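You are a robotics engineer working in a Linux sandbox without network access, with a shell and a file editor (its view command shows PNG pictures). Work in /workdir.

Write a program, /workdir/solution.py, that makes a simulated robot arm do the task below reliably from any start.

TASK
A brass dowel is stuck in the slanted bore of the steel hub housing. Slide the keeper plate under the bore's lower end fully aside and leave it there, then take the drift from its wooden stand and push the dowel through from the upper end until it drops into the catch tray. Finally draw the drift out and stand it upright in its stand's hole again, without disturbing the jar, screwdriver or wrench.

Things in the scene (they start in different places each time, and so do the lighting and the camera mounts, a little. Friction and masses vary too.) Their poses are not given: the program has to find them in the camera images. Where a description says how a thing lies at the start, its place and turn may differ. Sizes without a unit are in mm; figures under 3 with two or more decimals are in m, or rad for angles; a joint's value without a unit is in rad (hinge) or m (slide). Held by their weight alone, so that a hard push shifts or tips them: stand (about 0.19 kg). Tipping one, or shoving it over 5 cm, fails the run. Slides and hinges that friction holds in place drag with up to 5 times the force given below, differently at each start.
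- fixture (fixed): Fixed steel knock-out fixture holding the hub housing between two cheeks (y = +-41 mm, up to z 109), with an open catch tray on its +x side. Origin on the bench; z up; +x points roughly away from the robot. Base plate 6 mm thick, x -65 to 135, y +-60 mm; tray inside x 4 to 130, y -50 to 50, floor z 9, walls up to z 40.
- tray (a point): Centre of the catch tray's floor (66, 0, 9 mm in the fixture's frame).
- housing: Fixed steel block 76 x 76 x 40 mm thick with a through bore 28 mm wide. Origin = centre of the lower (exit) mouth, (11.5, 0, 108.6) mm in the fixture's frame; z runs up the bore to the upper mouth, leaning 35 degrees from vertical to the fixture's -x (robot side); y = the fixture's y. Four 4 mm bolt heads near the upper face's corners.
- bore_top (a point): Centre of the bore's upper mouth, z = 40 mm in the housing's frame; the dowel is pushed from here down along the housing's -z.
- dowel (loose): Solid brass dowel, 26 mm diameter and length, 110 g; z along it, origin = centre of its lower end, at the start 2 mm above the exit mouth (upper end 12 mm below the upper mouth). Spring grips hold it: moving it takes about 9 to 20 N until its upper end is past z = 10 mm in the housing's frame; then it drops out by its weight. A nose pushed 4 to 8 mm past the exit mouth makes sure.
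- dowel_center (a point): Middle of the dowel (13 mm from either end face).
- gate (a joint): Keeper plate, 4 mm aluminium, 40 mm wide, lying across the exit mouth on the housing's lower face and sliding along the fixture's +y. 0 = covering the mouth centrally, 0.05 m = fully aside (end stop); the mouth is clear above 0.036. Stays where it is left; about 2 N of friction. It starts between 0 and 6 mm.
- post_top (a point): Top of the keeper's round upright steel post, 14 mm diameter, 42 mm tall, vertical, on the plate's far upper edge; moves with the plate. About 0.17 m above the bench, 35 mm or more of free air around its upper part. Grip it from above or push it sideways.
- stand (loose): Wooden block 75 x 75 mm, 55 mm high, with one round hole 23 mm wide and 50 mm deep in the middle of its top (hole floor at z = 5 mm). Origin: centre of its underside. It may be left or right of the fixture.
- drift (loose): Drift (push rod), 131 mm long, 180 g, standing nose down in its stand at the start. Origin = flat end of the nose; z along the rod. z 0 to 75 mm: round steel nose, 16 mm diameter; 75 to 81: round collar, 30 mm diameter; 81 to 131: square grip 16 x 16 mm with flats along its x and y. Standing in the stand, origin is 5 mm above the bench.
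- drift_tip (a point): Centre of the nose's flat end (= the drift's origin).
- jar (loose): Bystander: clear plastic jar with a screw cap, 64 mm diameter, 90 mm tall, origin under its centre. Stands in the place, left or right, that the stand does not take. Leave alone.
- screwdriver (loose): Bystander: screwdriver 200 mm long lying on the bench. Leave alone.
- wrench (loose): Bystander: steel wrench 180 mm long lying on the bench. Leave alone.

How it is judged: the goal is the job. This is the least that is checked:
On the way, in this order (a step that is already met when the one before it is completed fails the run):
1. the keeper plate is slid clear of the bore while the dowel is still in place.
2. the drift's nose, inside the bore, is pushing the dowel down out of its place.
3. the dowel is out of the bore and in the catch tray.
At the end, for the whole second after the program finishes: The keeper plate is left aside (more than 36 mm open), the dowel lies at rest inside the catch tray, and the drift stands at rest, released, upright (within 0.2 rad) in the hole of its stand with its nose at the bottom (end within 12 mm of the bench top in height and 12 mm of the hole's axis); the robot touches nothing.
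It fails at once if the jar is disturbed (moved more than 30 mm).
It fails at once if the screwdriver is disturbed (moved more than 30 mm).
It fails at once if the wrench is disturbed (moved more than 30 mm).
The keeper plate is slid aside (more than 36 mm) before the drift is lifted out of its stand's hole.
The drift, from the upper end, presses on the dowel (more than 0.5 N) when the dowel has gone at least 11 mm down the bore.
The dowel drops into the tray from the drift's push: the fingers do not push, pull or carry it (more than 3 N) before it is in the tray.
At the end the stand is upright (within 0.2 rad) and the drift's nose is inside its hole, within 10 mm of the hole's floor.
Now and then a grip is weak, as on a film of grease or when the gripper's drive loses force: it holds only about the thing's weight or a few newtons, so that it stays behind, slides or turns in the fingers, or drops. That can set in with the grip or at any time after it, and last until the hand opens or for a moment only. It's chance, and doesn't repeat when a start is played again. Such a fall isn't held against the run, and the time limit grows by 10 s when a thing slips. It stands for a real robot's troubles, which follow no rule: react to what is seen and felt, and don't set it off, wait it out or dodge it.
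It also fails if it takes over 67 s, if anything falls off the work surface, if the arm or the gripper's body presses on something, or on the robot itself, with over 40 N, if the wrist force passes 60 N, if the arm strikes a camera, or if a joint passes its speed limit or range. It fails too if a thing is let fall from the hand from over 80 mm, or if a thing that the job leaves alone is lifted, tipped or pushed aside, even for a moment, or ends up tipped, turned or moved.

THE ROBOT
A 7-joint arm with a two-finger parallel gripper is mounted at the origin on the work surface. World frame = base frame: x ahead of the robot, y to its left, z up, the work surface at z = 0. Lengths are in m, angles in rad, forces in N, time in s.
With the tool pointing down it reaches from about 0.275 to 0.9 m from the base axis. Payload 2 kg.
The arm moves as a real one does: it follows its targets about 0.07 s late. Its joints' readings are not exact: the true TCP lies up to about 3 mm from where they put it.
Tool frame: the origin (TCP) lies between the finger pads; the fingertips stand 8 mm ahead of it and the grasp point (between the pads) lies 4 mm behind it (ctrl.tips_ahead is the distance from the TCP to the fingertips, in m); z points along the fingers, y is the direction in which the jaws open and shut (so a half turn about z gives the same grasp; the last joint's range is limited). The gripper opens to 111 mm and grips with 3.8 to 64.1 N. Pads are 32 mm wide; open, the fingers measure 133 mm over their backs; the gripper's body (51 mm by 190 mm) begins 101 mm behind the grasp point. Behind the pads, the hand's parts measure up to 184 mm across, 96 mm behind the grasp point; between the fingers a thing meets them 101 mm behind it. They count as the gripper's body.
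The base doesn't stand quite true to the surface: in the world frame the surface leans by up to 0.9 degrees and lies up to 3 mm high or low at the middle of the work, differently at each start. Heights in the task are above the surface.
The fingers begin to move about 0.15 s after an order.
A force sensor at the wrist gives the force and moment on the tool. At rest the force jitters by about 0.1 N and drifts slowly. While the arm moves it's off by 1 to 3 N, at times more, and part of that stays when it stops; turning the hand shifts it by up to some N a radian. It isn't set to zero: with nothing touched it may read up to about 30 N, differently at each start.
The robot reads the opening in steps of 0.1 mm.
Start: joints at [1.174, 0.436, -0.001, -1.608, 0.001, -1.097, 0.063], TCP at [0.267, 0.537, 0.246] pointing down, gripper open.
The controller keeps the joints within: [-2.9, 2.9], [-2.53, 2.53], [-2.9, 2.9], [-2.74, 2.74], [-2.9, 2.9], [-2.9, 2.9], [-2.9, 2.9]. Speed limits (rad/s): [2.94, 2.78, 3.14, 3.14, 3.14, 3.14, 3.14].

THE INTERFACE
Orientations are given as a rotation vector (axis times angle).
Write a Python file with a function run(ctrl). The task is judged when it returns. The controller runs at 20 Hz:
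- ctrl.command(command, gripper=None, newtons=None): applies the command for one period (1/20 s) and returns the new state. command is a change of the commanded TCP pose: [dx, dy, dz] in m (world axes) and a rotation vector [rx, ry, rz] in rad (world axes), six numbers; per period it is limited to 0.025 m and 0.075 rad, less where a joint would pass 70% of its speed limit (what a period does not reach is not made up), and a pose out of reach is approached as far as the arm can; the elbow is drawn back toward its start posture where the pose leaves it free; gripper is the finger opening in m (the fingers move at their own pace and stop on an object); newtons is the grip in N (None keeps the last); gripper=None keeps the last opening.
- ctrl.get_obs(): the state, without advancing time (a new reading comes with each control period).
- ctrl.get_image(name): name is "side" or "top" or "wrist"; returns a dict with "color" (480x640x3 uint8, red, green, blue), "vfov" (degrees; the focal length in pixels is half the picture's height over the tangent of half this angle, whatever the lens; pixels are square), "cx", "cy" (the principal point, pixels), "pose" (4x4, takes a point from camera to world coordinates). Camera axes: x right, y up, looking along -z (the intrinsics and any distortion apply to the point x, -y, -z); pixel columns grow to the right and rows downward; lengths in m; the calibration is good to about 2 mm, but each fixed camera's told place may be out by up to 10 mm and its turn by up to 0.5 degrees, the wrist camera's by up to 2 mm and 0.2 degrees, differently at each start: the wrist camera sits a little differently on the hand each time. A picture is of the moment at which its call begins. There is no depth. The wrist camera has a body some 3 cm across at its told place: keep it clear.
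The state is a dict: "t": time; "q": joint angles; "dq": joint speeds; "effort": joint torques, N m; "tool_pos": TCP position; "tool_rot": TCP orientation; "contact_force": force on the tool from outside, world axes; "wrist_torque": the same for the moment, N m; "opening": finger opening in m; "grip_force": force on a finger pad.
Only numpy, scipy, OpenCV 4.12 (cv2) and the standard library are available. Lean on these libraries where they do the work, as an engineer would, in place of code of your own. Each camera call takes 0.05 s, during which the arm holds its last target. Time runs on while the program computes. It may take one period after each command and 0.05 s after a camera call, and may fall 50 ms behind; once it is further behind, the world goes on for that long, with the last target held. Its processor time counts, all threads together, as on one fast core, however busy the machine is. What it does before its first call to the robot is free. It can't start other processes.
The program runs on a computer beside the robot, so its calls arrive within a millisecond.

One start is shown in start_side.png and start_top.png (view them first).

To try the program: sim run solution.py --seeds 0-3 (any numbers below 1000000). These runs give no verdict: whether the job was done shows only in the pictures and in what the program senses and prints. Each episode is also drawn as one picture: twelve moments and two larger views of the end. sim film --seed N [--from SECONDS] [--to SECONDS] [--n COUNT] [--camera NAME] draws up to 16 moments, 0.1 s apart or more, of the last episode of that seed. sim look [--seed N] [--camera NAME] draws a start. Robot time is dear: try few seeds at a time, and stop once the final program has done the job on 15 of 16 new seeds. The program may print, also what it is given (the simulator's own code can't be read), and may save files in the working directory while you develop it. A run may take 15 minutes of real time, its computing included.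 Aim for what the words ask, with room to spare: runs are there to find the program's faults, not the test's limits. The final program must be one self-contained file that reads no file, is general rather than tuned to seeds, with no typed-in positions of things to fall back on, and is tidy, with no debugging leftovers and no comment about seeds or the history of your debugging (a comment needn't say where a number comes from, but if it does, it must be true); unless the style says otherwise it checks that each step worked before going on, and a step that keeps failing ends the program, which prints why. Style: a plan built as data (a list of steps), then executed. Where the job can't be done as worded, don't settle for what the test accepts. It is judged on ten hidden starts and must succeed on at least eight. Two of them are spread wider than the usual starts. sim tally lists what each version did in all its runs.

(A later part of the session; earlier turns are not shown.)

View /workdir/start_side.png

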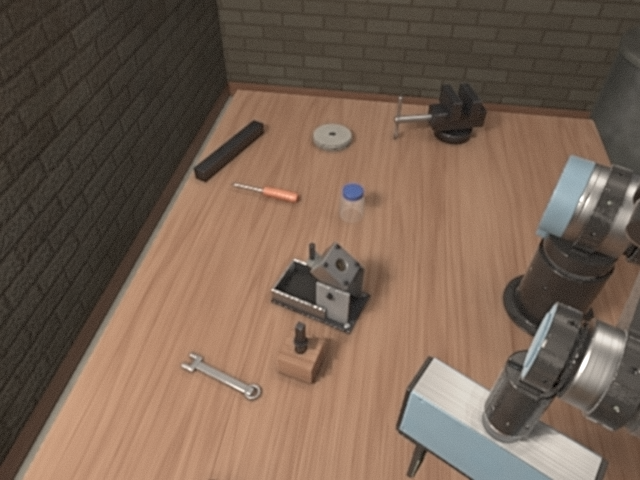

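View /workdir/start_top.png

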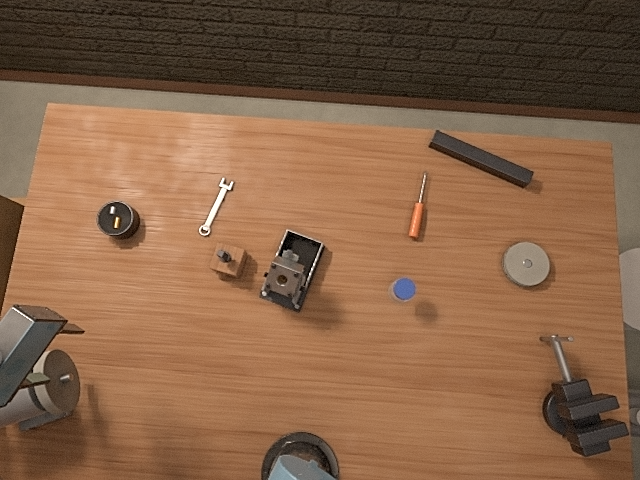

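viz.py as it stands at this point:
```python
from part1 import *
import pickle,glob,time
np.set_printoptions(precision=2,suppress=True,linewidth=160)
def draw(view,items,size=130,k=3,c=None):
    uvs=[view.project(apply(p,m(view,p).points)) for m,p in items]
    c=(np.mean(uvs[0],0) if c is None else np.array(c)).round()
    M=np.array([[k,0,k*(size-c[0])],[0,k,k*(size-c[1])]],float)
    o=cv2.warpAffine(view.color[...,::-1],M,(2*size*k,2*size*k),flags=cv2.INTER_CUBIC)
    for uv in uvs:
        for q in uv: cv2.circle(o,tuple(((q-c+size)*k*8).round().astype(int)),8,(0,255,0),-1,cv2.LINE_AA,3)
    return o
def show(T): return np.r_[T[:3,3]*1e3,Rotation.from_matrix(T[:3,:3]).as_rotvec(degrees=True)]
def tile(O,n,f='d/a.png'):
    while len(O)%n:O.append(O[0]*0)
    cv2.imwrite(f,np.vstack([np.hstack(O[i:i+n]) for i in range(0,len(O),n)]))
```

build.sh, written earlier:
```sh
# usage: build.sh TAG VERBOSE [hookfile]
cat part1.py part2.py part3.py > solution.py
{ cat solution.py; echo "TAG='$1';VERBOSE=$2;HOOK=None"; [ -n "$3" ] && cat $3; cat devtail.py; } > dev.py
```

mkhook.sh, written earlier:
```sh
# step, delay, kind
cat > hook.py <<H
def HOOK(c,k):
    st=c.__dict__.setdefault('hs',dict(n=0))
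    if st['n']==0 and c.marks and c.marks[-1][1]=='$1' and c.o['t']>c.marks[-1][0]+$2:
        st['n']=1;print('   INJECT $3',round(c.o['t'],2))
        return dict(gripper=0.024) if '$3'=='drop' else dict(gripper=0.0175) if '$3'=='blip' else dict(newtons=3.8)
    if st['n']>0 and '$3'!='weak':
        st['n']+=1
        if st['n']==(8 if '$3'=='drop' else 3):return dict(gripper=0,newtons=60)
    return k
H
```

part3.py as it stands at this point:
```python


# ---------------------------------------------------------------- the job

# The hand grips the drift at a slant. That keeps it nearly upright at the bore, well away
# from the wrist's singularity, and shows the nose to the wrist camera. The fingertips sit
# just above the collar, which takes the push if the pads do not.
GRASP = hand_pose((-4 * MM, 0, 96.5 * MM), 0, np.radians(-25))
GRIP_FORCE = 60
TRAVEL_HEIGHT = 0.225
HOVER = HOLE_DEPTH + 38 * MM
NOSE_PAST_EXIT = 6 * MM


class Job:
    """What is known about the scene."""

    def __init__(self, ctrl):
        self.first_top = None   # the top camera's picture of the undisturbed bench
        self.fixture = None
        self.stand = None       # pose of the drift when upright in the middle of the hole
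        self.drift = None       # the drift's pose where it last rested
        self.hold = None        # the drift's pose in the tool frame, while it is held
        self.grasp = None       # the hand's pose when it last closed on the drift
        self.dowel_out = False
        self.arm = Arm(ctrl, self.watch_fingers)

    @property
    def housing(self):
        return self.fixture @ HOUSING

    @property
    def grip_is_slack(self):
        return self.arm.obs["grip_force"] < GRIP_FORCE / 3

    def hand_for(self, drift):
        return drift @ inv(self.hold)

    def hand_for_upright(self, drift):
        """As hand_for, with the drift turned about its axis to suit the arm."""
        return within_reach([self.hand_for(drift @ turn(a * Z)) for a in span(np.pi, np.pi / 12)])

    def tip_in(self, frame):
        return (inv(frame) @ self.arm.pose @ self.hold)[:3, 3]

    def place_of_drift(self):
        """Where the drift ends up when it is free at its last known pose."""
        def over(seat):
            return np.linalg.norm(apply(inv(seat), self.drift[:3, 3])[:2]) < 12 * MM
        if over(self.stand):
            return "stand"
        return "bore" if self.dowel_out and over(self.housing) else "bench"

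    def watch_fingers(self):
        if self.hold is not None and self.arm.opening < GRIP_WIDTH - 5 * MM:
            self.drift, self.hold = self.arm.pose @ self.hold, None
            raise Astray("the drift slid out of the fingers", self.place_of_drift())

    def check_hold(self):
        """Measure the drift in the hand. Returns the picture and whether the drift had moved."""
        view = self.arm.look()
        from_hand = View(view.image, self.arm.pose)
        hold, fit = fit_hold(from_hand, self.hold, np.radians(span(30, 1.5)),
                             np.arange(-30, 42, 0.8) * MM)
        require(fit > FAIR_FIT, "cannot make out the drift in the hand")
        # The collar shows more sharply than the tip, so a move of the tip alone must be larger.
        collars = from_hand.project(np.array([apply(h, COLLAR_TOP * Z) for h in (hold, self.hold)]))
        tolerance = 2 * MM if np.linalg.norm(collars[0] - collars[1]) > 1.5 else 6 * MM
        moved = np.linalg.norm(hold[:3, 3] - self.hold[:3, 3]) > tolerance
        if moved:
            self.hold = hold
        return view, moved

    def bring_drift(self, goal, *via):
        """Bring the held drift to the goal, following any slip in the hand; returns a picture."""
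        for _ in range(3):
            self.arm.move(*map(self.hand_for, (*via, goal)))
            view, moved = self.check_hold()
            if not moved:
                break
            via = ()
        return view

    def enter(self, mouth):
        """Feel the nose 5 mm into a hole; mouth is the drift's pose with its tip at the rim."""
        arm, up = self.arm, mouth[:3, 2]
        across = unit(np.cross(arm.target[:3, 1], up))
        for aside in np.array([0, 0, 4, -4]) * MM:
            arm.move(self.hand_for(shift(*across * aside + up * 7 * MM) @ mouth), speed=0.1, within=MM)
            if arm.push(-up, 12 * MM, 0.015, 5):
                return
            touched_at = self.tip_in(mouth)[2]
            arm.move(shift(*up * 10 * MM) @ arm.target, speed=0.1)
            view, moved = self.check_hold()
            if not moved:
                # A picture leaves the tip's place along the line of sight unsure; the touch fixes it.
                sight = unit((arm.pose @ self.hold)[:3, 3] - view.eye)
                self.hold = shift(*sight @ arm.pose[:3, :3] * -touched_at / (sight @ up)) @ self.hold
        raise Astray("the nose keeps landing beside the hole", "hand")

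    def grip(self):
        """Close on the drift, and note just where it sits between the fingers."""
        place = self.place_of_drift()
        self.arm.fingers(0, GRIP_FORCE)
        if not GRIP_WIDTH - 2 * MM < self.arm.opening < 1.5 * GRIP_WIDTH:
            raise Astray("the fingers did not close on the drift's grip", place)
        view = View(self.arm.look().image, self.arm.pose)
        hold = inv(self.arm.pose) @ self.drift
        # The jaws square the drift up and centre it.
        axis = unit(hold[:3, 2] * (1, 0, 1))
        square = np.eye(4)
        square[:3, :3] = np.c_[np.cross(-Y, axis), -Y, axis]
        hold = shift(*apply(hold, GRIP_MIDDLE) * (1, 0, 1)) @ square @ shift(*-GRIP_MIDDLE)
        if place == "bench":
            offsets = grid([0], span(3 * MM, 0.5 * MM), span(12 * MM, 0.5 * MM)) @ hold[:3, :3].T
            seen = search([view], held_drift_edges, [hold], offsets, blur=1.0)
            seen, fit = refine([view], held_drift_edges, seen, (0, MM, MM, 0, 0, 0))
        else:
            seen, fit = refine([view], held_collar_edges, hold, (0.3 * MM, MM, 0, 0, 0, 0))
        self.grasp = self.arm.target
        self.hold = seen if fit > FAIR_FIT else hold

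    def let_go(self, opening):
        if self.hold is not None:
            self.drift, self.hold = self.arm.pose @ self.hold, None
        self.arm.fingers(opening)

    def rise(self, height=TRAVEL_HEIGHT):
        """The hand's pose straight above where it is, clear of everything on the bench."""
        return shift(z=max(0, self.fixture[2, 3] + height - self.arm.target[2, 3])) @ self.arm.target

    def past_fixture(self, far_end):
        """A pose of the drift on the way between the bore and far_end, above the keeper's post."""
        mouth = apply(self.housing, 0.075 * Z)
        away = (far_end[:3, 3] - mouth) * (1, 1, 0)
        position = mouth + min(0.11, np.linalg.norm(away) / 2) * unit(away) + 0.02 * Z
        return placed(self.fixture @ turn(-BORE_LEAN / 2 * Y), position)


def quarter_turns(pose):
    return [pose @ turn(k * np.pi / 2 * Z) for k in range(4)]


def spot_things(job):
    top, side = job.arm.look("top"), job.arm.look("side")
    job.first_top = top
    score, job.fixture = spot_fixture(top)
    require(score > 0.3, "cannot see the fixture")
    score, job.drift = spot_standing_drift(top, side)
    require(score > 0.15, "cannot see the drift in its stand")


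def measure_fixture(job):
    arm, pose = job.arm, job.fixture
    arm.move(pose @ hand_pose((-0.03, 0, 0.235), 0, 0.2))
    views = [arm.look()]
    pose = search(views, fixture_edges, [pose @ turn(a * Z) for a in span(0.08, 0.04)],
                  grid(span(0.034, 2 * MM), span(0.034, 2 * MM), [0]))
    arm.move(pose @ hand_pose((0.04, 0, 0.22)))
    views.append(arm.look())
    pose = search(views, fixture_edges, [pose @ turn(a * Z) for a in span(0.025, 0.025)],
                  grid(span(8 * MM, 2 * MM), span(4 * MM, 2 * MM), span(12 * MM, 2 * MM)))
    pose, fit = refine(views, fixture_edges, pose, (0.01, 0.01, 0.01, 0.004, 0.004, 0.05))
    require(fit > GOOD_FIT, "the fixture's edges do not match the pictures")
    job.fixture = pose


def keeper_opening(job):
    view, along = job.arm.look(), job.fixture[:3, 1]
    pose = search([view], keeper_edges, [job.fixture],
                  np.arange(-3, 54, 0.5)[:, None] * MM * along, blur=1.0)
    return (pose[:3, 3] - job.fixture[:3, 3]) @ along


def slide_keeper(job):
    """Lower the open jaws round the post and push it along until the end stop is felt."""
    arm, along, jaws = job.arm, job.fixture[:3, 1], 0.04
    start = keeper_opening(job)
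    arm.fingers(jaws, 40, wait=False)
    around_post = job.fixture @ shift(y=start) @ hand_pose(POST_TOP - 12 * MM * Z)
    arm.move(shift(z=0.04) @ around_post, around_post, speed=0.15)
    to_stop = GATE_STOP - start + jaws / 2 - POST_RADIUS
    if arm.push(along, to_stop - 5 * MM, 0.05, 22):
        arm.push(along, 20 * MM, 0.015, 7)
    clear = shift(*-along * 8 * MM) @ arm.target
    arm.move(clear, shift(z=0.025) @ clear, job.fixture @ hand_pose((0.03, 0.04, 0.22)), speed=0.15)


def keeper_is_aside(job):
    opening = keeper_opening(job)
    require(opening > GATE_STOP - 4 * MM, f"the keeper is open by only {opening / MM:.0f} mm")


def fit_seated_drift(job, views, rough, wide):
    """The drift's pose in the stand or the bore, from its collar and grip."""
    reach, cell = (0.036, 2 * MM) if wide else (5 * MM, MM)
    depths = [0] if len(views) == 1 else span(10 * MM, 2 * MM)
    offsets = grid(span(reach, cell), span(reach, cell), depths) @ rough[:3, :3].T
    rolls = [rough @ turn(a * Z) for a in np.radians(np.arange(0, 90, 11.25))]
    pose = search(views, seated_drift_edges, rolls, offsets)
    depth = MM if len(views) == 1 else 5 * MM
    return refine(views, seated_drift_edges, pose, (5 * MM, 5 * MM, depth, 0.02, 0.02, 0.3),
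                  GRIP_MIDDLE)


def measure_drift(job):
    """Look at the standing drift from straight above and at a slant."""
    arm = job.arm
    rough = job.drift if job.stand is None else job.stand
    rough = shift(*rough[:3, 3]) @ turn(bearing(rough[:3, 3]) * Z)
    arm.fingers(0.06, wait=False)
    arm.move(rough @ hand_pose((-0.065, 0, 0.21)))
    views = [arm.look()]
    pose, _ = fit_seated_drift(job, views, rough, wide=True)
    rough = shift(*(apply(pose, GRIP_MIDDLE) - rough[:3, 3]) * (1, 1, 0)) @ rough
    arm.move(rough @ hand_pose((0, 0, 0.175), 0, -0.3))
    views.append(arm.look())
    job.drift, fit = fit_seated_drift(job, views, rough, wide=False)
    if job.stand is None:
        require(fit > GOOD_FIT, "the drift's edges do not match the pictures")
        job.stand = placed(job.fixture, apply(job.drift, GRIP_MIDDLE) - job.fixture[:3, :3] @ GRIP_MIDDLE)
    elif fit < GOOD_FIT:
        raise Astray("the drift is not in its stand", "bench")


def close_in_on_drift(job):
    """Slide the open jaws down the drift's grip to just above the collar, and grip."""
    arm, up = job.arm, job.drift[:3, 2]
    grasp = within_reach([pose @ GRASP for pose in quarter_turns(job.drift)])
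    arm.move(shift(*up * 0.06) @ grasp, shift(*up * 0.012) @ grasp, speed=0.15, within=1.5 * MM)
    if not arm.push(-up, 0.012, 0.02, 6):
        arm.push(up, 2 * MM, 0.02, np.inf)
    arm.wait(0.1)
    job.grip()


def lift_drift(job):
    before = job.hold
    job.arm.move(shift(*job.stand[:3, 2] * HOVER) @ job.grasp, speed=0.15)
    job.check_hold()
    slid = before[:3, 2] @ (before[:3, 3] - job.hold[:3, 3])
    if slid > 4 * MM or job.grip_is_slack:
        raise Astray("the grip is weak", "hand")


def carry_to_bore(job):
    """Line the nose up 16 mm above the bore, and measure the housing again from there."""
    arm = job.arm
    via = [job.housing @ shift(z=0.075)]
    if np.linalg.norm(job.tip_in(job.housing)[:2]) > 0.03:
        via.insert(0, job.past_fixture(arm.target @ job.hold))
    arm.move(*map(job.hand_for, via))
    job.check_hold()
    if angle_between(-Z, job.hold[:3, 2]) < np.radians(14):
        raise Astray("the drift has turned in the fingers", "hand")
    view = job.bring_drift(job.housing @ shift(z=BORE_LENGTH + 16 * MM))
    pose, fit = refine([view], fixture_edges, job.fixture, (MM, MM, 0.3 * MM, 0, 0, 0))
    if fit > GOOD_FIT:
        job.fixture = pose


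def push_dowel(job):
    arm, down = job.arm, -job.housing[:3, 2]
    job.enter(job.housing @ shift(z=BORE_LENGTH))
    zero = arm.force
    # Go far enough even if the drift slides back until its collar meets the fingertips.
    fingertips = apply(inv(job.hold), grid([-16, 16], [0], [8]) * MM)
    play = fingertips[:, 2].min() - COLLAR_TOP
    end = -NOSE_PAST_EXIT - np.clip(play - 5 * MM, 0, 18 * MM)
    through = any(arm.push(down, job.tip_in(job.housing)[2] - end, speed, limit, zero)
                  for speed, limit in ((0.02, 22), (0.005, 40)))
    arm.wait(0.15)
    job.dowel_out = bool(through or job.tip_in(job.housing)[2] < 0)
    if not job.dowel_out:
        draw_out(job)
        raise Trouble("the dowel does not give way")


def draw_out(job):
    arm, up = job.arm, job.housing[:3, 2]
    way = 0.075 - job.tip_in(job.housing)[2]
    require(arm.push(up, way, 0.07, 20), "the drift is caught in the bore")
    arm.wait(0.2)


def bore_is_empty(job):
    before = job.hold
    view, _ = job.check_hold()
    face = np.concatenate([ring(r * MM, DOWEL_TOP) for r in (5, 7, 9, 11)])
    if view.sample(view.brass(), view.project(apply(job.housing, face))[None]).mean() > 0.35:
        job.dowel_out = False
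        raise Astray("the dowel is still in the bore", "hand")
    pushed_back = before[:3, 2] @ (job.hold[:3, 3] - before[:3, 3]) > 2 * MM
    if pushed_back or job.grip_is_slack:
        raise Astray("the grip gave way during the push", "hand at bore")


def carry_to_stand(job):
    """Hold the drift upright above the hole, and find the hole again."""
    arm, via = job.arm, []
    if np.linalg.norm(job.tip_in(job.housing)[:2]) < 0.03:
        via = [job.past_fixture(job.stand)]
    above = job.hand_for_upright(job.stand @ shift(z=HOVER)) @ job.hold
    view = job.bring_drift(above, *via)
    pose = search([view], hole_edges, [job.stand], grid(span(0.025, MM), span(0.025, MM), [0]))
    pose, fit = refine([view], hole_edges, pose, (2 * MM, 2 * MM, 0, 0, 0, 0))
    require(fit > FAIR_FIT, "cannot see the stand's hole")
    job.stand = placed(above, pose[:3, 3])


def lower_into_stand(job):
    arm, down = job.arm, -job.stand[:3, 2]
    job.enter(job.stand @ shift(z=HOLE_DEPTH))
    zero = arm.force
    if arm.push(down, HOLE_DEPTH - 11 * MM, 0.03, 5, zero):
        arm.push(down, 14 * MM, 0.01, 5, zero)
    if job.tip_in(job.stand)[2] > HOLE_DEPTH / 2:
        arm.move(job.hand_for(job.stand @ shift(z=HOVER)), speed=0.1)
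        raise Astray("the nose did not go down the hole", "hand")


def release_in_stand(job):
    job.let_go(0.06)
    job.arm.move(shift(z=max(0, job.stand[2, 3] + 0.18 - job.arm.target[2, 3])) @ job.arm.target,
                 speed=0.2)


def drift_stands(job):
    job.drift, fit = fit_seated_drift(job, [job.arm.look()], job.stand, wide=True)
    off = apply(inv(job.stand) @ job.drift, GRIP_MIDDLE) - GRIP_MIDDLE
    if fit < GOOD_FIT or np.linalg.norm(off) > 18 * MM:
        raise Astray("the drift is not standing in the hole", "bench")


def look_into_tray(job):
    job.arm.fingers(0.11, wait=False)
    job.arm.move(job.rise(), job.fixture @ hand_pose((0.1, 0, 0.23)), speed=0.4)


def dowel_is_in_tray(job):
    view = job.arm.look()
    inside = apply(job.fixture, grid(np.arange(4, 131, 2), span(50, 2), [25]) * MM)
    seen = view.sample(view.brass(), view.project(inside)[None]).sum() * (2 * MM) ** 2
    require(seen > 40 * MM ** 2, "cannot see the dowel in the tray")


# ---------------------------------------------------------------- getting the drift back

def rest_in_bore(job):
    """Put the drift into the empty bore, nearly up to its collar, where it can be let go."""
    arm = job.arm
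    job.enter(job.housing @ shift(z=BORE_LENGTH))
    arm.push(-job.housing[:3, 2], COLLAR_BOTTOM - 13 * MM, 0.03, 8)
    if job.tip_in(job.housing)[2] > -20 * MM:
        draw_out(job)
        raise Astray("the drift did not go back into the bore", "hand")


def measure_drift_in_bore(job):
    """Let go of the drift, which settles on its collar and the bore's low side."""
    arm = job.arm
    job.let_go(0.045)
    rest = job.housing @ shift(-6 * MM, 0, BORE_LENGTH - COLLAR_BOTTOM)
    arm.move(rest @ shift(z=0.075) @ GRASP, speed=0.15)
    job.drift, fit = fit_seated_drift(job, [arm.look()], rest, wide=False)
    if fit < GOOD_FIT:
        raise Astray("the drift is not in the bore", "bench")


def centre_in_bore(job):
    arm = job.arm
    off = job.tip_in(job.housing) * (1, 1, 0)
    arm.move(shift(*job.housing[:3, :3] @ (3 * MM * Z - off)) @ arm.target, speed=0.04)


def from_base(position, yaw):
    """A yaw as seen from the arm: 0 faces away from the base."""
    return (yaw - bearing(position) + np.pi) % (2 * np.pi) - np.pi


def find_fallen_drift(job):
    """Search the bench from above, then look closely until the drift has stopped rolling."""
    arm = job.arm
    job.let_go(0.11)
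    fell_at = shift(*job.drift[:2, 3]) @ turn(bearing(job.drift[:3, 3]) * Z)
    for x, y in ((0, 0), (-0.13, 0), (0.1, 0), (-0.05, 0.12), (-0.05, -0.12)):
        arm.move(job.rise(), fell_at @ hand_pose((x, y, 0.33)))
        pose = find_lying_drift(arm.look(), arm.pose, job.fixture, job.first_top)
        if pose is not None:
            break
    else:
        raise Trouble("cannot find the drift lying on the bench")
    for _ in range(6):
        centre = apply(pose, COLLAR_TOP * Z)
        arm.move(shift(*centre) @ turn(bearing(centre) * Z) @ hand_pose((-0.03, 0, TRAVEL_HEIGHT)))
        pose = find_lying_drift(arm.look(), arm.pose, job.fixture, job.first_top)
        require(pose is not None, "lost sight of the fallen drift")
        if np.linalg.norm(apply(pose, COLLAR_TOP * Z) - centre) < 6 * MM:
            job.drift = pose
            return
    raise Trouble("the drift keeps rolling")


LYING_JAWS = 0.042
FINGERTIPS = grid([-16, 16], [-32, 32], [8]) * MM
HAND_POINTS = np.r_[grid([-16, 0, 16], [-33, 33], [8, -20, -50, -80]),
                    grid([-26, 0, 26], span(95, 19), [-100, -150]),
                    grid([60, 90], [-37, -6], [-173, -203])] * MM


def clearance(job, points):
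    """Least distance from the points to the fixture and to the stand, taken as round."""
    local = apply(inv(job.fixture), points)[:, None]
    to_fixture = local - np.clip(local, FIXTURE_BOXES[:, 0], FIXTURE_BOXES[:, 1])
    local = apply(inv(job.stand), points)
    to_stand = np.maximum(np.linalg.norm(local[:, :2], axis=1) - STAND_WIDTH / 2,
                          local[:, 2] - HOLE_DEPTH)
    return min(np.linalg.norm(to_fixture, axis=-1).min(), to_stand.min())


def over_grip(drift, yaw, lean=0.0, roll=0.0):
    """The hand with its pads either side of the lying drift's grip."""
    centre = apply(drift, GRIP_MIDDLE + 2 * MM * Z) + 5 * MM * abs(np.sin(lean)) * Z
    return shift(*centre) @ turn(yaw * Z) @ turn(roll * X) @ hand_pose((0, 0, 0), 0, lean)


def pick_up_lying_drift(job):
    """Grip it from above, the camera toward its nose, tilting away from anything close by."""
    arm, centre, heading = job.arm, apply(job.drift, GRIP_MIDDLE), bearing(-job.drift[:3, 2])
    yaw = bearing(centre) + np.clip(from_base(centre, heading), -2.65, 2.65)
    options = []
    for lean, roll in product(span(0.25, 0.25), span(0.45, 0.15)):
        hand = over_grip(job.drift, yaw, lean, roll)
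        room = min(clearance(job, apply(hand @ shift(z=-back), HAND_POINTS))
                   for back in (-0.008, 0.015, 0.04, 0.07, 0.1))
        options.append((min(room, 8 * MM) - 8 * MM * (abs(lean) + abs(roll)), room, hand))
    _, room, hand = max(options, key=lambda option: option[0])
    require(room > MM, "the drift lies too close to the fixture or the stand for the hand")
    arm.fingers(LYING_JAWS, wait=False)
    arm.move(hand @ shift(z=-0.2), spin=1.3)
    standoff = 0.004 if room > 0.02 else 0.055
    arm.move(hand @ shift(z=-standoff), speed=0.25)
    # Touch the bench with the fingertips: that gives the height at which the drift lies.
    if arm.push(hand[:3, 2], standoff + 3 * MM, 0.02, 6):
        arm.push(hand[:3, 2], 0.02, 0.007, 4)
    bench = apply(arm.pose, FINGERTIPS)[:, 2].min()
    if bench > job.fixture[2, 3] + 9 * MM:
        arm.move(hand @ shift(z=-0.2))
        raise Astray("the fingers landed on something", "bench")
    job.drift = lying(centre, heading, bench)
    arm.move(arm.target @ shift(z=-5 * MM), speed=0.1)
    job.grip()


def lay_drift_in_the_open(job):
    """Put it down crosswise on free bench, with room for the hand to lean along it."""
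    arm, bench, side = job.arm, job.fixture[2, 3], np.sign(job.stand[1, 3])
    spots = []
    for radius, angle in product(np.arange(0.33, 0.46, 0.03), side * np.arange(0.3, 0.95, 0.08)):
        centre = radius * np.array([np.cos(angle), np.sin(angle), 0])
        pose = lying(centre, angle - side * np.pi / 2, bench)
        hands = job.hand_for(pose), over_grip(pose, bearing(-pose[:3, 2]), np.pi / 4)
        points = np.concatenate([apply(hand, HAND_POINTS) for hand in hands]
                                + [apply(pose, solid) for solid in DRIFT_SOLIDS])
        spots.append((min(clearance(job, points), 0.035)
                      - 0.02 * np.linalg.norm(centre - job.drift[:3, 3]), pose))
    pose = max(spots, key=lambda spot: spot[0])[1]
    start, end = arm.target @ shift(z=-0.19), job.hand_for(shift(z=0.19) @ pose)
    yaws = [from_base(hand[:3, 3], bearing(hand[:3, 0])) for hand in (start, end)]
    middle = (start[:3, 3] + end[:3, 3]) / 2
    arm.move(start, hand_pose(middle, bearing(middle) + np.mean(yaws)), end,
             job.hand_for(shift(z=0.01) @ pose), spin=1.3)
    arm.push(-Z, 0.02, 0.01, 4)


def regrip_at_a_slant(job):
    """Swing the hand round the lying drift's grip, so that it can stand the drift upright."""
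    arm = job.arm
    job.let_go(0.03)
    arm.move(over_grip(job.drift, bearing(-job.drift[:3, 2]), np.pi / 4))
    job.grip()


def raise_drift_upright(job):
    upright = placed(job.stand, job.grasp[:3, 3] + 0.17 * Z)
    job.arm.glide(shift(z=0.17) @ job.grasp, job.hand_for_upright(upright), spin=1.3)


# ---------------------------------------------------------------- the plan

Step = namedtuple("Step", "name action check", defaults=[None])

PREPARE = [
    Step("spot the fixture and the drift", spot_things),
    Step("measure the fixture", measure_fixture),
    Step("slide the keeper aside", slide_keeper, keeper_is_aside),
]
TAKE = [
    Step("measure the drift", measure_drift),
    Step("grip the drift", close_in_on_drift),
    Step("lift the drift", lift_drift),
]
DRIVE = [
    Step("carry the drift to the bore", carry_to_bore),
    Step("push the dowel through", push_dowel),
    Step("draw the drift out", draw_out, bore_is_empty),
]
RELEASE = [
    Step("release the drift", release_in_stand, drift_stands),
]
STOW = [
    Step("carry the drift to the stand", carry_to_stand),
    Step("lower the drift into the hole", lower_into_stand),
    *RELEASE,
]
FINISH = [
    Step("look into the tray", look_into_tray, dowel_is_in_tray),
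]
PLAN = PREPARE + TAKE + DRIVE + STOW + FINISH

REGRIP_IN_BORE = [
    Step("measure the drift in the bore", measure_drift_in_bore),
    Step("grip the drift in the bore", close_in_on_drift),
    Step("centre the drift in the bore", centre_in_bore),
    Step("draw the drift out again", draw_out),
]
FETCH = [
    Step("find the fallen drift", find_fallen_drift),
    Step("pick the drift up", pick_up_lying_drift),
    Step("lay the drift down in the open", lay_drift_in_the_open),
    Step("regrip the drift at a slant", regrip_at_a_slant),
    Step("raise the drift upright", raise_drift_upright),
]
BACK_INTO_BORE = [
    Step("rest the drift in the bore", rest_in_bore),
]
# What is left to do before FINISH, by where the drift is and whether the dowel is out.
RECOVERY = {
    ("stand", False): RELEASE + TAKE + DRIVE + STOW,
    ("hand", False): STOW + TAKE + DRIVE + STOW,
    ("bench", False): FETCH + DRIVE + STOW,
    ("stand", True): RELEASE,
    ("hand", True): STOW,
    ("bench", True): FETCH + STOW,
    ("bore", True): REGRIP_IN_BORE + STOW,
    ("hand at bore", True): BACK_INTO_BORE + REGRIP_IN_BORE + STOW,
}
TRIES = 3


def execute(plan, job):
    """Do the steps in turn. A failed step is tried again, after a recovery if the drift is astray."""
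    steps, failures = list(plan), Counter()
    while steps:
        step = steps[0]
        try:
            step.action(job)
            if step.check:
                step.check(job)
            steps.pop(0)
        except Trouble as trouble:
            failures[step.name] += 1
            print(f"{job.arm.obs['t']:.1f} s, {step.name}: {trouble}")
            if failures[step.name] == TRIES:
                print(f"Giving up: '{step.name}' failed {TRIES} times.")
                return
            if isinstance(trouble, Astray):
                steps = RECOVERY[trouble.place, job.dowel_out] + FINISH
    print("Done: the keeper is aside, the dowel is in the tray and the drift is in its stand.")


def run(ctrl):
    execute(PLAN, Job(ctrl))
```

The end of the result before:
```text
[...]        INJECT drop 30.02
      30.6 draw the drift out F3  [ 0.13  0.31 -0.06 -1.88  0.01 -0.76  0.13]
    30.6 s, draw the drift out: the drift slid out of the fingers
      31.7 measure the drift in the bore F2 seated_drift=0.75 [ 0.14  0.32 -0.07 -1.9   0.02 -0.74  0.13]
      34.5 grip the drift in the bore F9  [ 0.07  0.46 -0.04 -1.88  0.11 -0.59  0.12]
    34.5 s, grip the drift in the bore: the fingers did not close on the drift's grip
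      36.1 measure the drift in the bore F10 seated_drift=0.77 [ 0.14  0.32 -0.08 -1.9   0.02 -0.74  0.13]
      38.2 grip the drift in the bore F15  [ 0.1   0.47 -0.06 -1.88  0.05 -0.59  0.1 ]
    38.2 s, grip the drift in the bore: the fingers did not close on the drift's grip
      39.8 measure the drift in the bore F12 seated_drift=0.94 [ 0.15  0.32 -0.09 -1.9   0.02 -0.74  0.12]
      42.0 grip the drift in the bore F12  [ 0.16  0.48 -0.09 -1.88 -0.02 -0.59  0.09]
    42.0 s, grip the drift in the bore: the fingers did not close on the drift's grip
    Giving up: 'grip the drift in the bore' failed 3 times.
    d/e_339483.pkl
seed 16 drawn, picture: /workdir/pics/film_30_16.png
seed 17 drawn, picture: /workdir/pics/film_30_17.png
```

```bash
cd /workdir; cat > t9.py <<'E'
from viz import *
import sys,solution as S
O=[]
for f in sys.argv[1:]:
  D=pickle.load(open(f,'rb'));FITS,F,_=D['marks'][-1]
  for k,im in enumerate(D['ims']):
    if 'in the bore' in im['mark']:
      v=View(im);fs=[x for x in FITS if x[0]==k and not x[1].startswith('held')]
      O.append(draw(v,[(getattr(S,x[1]),x[2]) for x in fs],100,3,c=(350,240)))
      for x in fs:print(show(inv(F@HOUSING)@x[2]),x[3])
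  t0=[m[0] for m in D['marks'][:-1] if m[1].startswith('grip the drift in')][0]
  print([(round(o['opening']*1e3,1)) for o,c,k in D['log'] if t0+2<o['t']<t0+3])
tile(O,3)
E
python3 t9.py d/e_*
```

View /workdir/d/a.png

```text
[ -8.83  -2.05 -43.92  -0.09  -0.97   8.77] 0.8415841584158416
[ -9.25  -1.96 -42.3   -0.25  -0.03   8.57] 0.8118811881188119
[ -8.84  -1.03 -42.57  -0.26  -0.41   2.6 ] 0.86
[45.0, 45.0, 45.0, 45.0, 45.0, 45.0, 45.0, 45.0, 45.0, 45.0, 45.0, 38.7, 27.9, 27.0, 27.0, 27.0, 27.0, 27.0, 33.2]
[ -8.06  -0.81 -42.99   0.02  -1.14  -7.27] 0.7547169811320755
[ -8.01  -1.74 -43.29   0.15  -1.28  -1.63] 0.7714285714285715
[ -8.32  -1.52 -43.2    0.07  -1.11   5.18] 0.9428571428571428
[45.0, 45.0, 45.0, 45.0, 45.0, 45.0, 45.0, 45.0, 45.0, 45.0, 45.0, 38.8, 28.2, 27.6, 27.6, 27.6, 27.6, 27.6, 33.8]
```

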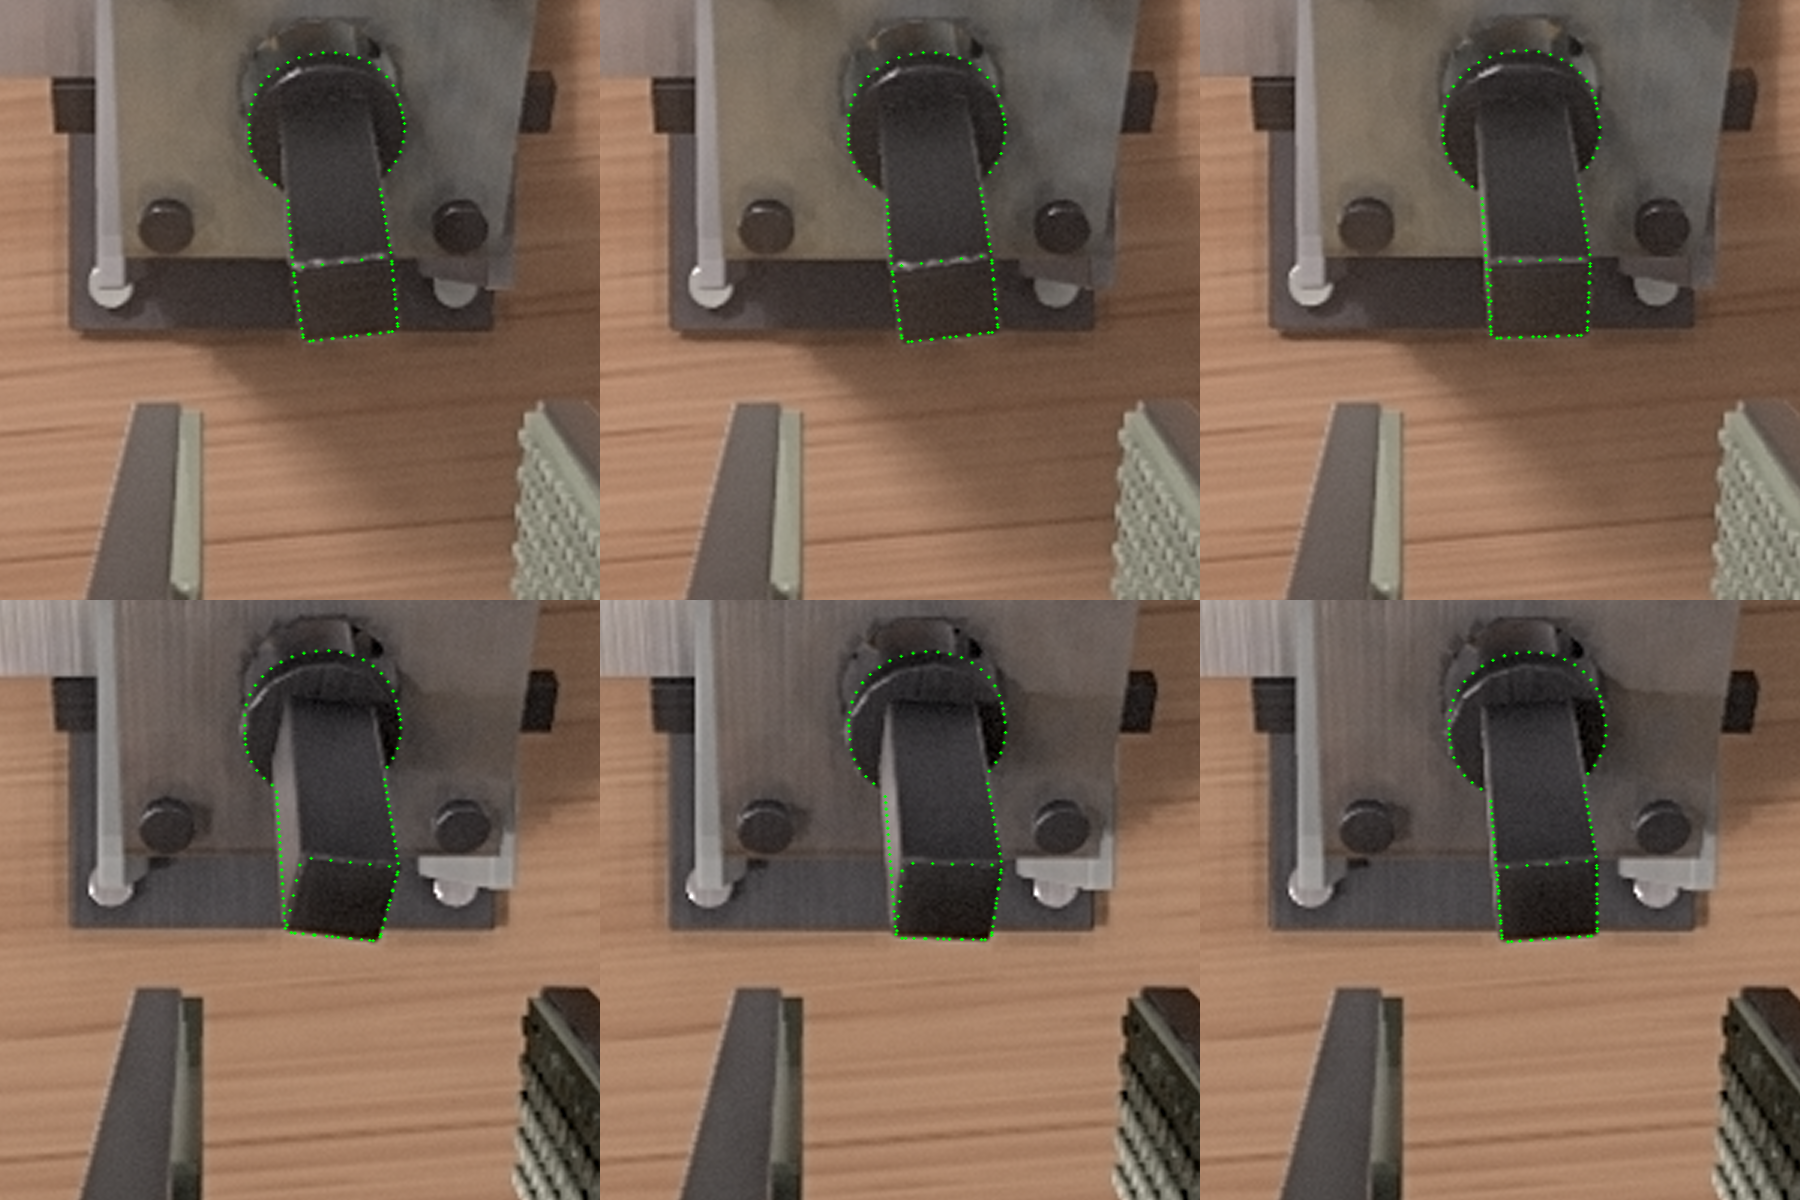

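```bash
cd /workdir; python3 - <<'E'
t=open('part3.py').read()
t=t.replace("    depth = MM if len(views) == 1 else 5 * MM\n","    depth = 0 if len(views) == 1 else 5 * MM\n")
t=t.replace('''"""The drift's pose in the stand or the bore, from its collar and grip."""''','''"""The drift's pose in the stand or the bore. With one view, its depth is taken as known."""''')
t=t.replace('''    if not arm.push(-up, 0.012, 0.02, 6):
        arm.push(up, 2 * MM, 0.02, np.inf)
    arm.wait(0.1)
    job.grip()
''','''    arm.push(-up, 0.012, 0.02, 6)
    arm.wait(0.1)
    arm.fingers(0, GRIP_FORCE)
    if arm.opening > 1.5 * GRIP_WIDTH:      # caught the collar
        arm.fingers(0.04)
        arm.move(shift(*up * 5 * MM) @ arm.target)
        job.drift = job.drift @ shift(z=4 * MM)
        arm.fingers(0, GRIP_FORCE)
    job.note_grip()
''')
t=t.replace('''    def grip(self):
        """Close on the drift, and note just where it sits between the fingers."""
        place = self.place_of_drift()
        self.arm.fingers(0, GRIP_FORCE)
''','''    def note_grip(self):
        """Check that the fingers have closed on the drift, and note just where it sits."""
        place = self.place_of_drift()
''').replace("    job.grip()\n","    arm.fingers(0, GRIP_FORCE)\n    job.note_grip()\n")
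open('part3.py','w').write(t)
E
cat > flt.sh <<'E'
cut -c1-175 | awk '/INJECT/{p=1} /^seed/{p=0;print;next} /peaks| s, |Done|Giving/&&!p{print} p'
E
sh build.sh e 1 hook.py; sim run dev.py --seeds 16 | sh flt.sh
sh mkhook.sh 'push the dowel through' 0.0 weak; sh build.sh e 1 hook.py; sim run dev.py --seeds 18 | sh flt.sh
sh mkhook.sh 'carry the drift to the bore' 1.3 blip; sh build.sh e 1 hook.py; sim run dev.py --seeds 19,20 | sh flt.sh
```

```text
seed 16: ran (40.3 s, 1.2 s of it while the program computed)
  peaks (forces smoothed over 0.04 s; joint_speed as a share of its limit): {'wrist_N': 14.08, 'joint_speed': 0.42}
       INJECT drop 22.52
      23.1 draw the drift out F3  [ 0.56  0.12 -0.14 -2.15 -0.11 -0.72  0.58]
    23.1 s, draw the drift out: the drift slid out of the fingers
      24.2 measure the drift in the bore F2 seated_drift=0.72 [ 0.58  0.13 -0.16 -2.17 -0.11 -0.7   0.58]
      26.4 grip the drift in the bore F3 held_collar=0.56 hold [-1.09 -0.1  -0.59] 0.1 g60 [ 0.57  0.33 -0.17 -2.11 -0.17 -0.62  0.46]
      27.2 centre the drift in the bore F1  hold [-1.09 -0.1  -0.59] 0.1 g60 [ 0.58  0.33 -0.18 -2.09 -0.16 -0.65  0.46]
      28.9 draw the drift out again F6  hold [-1.09 -0.1  -0.59] 0.1 g60 [ 0.69  0.1  -0.19 -2.1  -0.18 -0.87  0.53]
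      31.8 carry the drift to the stand F4 held_drift=0.88 held_drift=0.88 hole=0.78 hold [-7.78 -0.03 -1.14] 3.7 g60 [-0.17  0.63 -0.08 -1.5   0.08 -1.38  0.07]
      36.0 lower the drift into the hole F8  hold [-7.78 -0.03 -1.14] 3.7 g60 tip [-0.29 -0.02  4.53] [-0.23  0.7   0.03 -1.58  0.03 -1.23  0.12]
      37.4 release the drift F6 seated_drift=0.72 [-0.24  0.6   0.05 -1.53  0.02 -1.37  0.13]
      39.0 look into the tray F4  [ 0.17  0.42  0.09 -1.65 -0.05 -1.06  0.36]
    Done: the keeper is aside, the dowel is in the tray and the drift is in its stand.
    d/e_328647.pkl
seed 16 drawn, picture: /workdir/pics/film_31_16.png
seed 18: ran (46.79 s, 0.79 s of it while the program computed)
  peaks (forces smoothed over 0.04 s; joint_speed as a share of its limit): {'wrist_N': 15.09, 'joint_speed': 0.43}
       INJECT weak 20.15
      23.8 push the dowel through F7  hold [-1.18 -0.65 -0.41] 0.0 g4 [ 0.39  0.25 -0.12 -2.12 -0.11 -0.59  0.6 ]
      25.1 draw the drift out F2 held_drift=0.91 hold [-1.18 -0.65 -0.41] 0.0 g4 [ 0.49  0.08 -0.15 -2.13 -0.13 -0.77  0.67]
    25.1 s, draw the drift out: the grip gave way during the push
      28.9 rest the drift in the bore F1  hold [-1.18 -0.65 -0.41] 0.0 g4 [ 0.42  0.3  -0.17 -2.11 -0.07 -0.56  0.55]
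      30.4 measure the drift in the bore F2 seated_drift=0.61 [ 0.51  0.17 -0.2  -2.13 -0.1  -0.68  0.63]
      32.5 grip the drift in the bore F2 held_collar=0.56 hold [-1.01 -0.85 -0.2 ] 0.0 g60 [ 0.45  0.35 -0.18 -2.08 -0.11 -0.6   0.5 ]
      33.3 centre the drift in the bore F1  hold [-1.01 -0.85 -0.2 ] 0.0 g60 [ 0.45  0.34 -0.18 -2.06 -0.11 -0.62  0.49]
      35.0 draw the drift out again F1  hold [-1.01 -0.85 -0.2 ] 0.0 g60 [ 0.56  0.12 -0.2  -2.08 -0.15 -0.83  0.58]
      37.1 carry the drift to the stand F4 held_drift=0.94 hole=0.56 hold [-1.01 -0.85 -0.2 ] 0.0 g60 [-0.59  0.68 -0.22 -1.47  0.14 -1.43 -0.09]
      41.1 lower the drift into the hole F11  hold [-1.01 -0.85 -0.2 ] 0.0 g60 tip [ 0.16 -0.03  1.15] [-0.73  0.73  0.   -1.58  0.03 -1.26  0.02]
      42.6 release the drift F5 seated_drift=0.82 [-0.74  0.62  0.03 -1.53  0.02 -1.41  0.03]
      45.4 look into the tray F4  [ 0.02  0.44  0.14 -1.64 -0.07 -1.05  0.41]
    Done: the keeper is aside, the dowel is in the tray and the drift is in its stand.
    d/e_357861.pkl
seed 18 drawn, picture: /workdir/pics/film_32_18.png
seed 19: ran (55.17 s, 1.67 s of it while the program computed)
  peaks (forces smoothed over 0.04 s; joint_speed as a share of its limit): {'wrist_N': 17.91, 'joint_speed': 0.61}
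       INJECT blip 16.17
      16.5 carry the drift to the bore F4  [ 0.35  0.15  0.04 -2.04 -0.16 -0.79  0.75]
    16.5 s, carry the drift to the bore: the drift slid out of the fingers
      20.8 find the fallen drift F4 drift_o=0.35 drift_o=0.86 drift_o=0.75 [ 0.52  0.08  0.05 -2.11 -0.01 -0.95  0.1 ]
      26.1 pick the drift up F21 held_drift=0.58 hold [91.81  0.7  45.1 ] -59.6 g60 [ 0.68  0.56 -0.08 -2.25  0.12 -0.34  0.93]
      31.2 lay the drift down in the open F7  hold [91.81  0.7  45.1 ] -59.6 g60 [-0.14  0.55 -0.1  -2.28  0.18 -0.32 -1.66]
      33.5 regrip the drift at a slant F3 held_drift=0.81 hold [18.53  0.1  -7.39] -14.8 g60 [-1.13  0.74  0.43 -2.15  0.6  -0.77 -2.56]
      36.3 raise the drift upright F5  hold [18.53  0.1  -7.39] -14.8 g60 [-0.31  0.45  0.11 -1.63  0.   -1.73  0.05]
      38.4 carry the drift to the bore F4 held_drift=0.90 held_drift=0.88 fixture=0.57 hold [18.53  0.1  -7.39] -14.8 g60 [ 0.21  0.29  0.09 -1.82  0.02 -1.07  0.53]
      42.4 push the dowel through F5  hold [18.53  0.1  -7.39] -14.8 g60 [ 0.24  0.42  0.   -1.78  0.05 -0.99  0.47]
      43.9 draw the drift out F1 held_drift=0.92 hold [18.53  0.1  -7.39] -14.8 g60 [ 0.3   0.28 -0.02 -1.8   0.05 -1.11  0.51]
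      46.3 carry the drift to the stand F4 held_drift=0.86 hole=0.69 hold [18.53  0.1  -7.39] -14.8 g60 [-0.28  0.84  0.08 -1.2  -0.02 -1.79  0.05]
      50.7 lower the drift into the hole F9  hold [18.53  0.1  -7.39] -14.8 g60 tip [-0.71  0.    2.34] [-0.3   0.92  0.13 -1.25 -0.05 -1.65  0.07]
      52.2 release the drift F5 seated_drift=0.91 [-0.3   0.84  0.13 -1.22 -0.04 -1.76  0.08]
      53.8 look into the tray F3  [ 0.11  0.53  0.07 -1.47 -0.04 -1.11  0.45]
    Done: the keeper is aside, the dowel is in the tray and the drift is in its stand.
    d/e_354522.pkl
seed 20: ran (56.65 s, 2.1 s of it while the program computed)
  peaks (forces smoothed over 0.04 s; joint_speed as a share of its limit): {'wrist_N': 26.21, 'joint_speed': 0.53}
       INJECT blip 18.6
      18.9 carry the drift to the bore F5  [ 0.6   0.36 -0.27 -1.7   0.1  -1.24  0.13]
    18.9 s, carry the drift to the bore: the drift slid out of the fingers
      22.7 find the fallen drift F5 drift_o=0.65 drift_o=0.82 drift_o=0.83 [ 0.53  0.07 -0.21 -2.13  0.02 -0.94  0.09]
      28.3 pick the drift up F32 held_drift=0.52 hold [89.59 -0.66 46.52] -59.6 g60 [ 0.37  0.54 -0.1  -2.33  0.18 -0.28 -0.56]
      33.2 lay the drift down in the open F9  hold [89.59 -0.66 46.52] -59.6 g60 [ 0.5   0.62 -0.16 -2.12  0.22 -0.42  1.45]
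      35.5 regrip the drift at a slant F3 held_drift=0.82 hold [19.04 -0.89 -6.96] -14.7 g60 [ 1.3   1.09 -0.63 -1.95 -0.17 -0.67  2.27]
      38.1 raise the drift upright F9  hold [19.04 -0.89 -6.96] -14.7 g60 [ 0.34  0.57  0.03 -1.44  0.03 -1.8   0.09]
      40.2 carry the drift to the bore F4 held_drift=0.90 held_drift=0.90 fixture=0.56 hold [19.04 -0.89 -6.96] -14.7 g60 [ 0.23  0.36 -0.09 -1.74  0.04 -1.11  0.09]
      44.3 push the dowel through F6  hold [19.04 -0.89 -6.96] -14.7 g60 [ 0.18  0.47 -0.03 -1.71  0.02 -1.02  0.11]
      45.8 draw the drift out F1 held_drift=0.89 hold [19.04 -0.89 -6.96] -14.7 g60 [ 0.2   0.32 -0.05 -1.76  0.02 -1.13  0.12]
      47.9 carry the drift to the stand F6 held_drift=0.73 hole=0.72 hold [19.04 -0.89 -6.96] -14.7 g60 [ 0.65  0.69  0.23 -1.5  -0.12 -1.66  0.11]
      51.8 lower the drift into the hole F9  hold [19.04 -0.89 -6.96] -14.7 g60 tip [-0.55  0.02  1.92] [ 0.74  0.81  0.09 -1.51 -0.07 -1.51  0.05]
      53.2 release the drift F3 seated_drift=0.87 [ 0.75  0.73  0.08 -1.47 -0.06 -1.63  0.03]
      55.3 look into the tray F6  [ 0.19  0.63 -0.09 -1.33  0.05 -1.17  0.06]
    Done: the keeper is aside, the dowel is in the tray and the drift is in its stand.
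    d/e_329437.pkl
seed 19 drawn, picture: /workdir/pics/film_34_19.png
seed 20 drawn, picture: /workdir/pics/film_34_20.png
```

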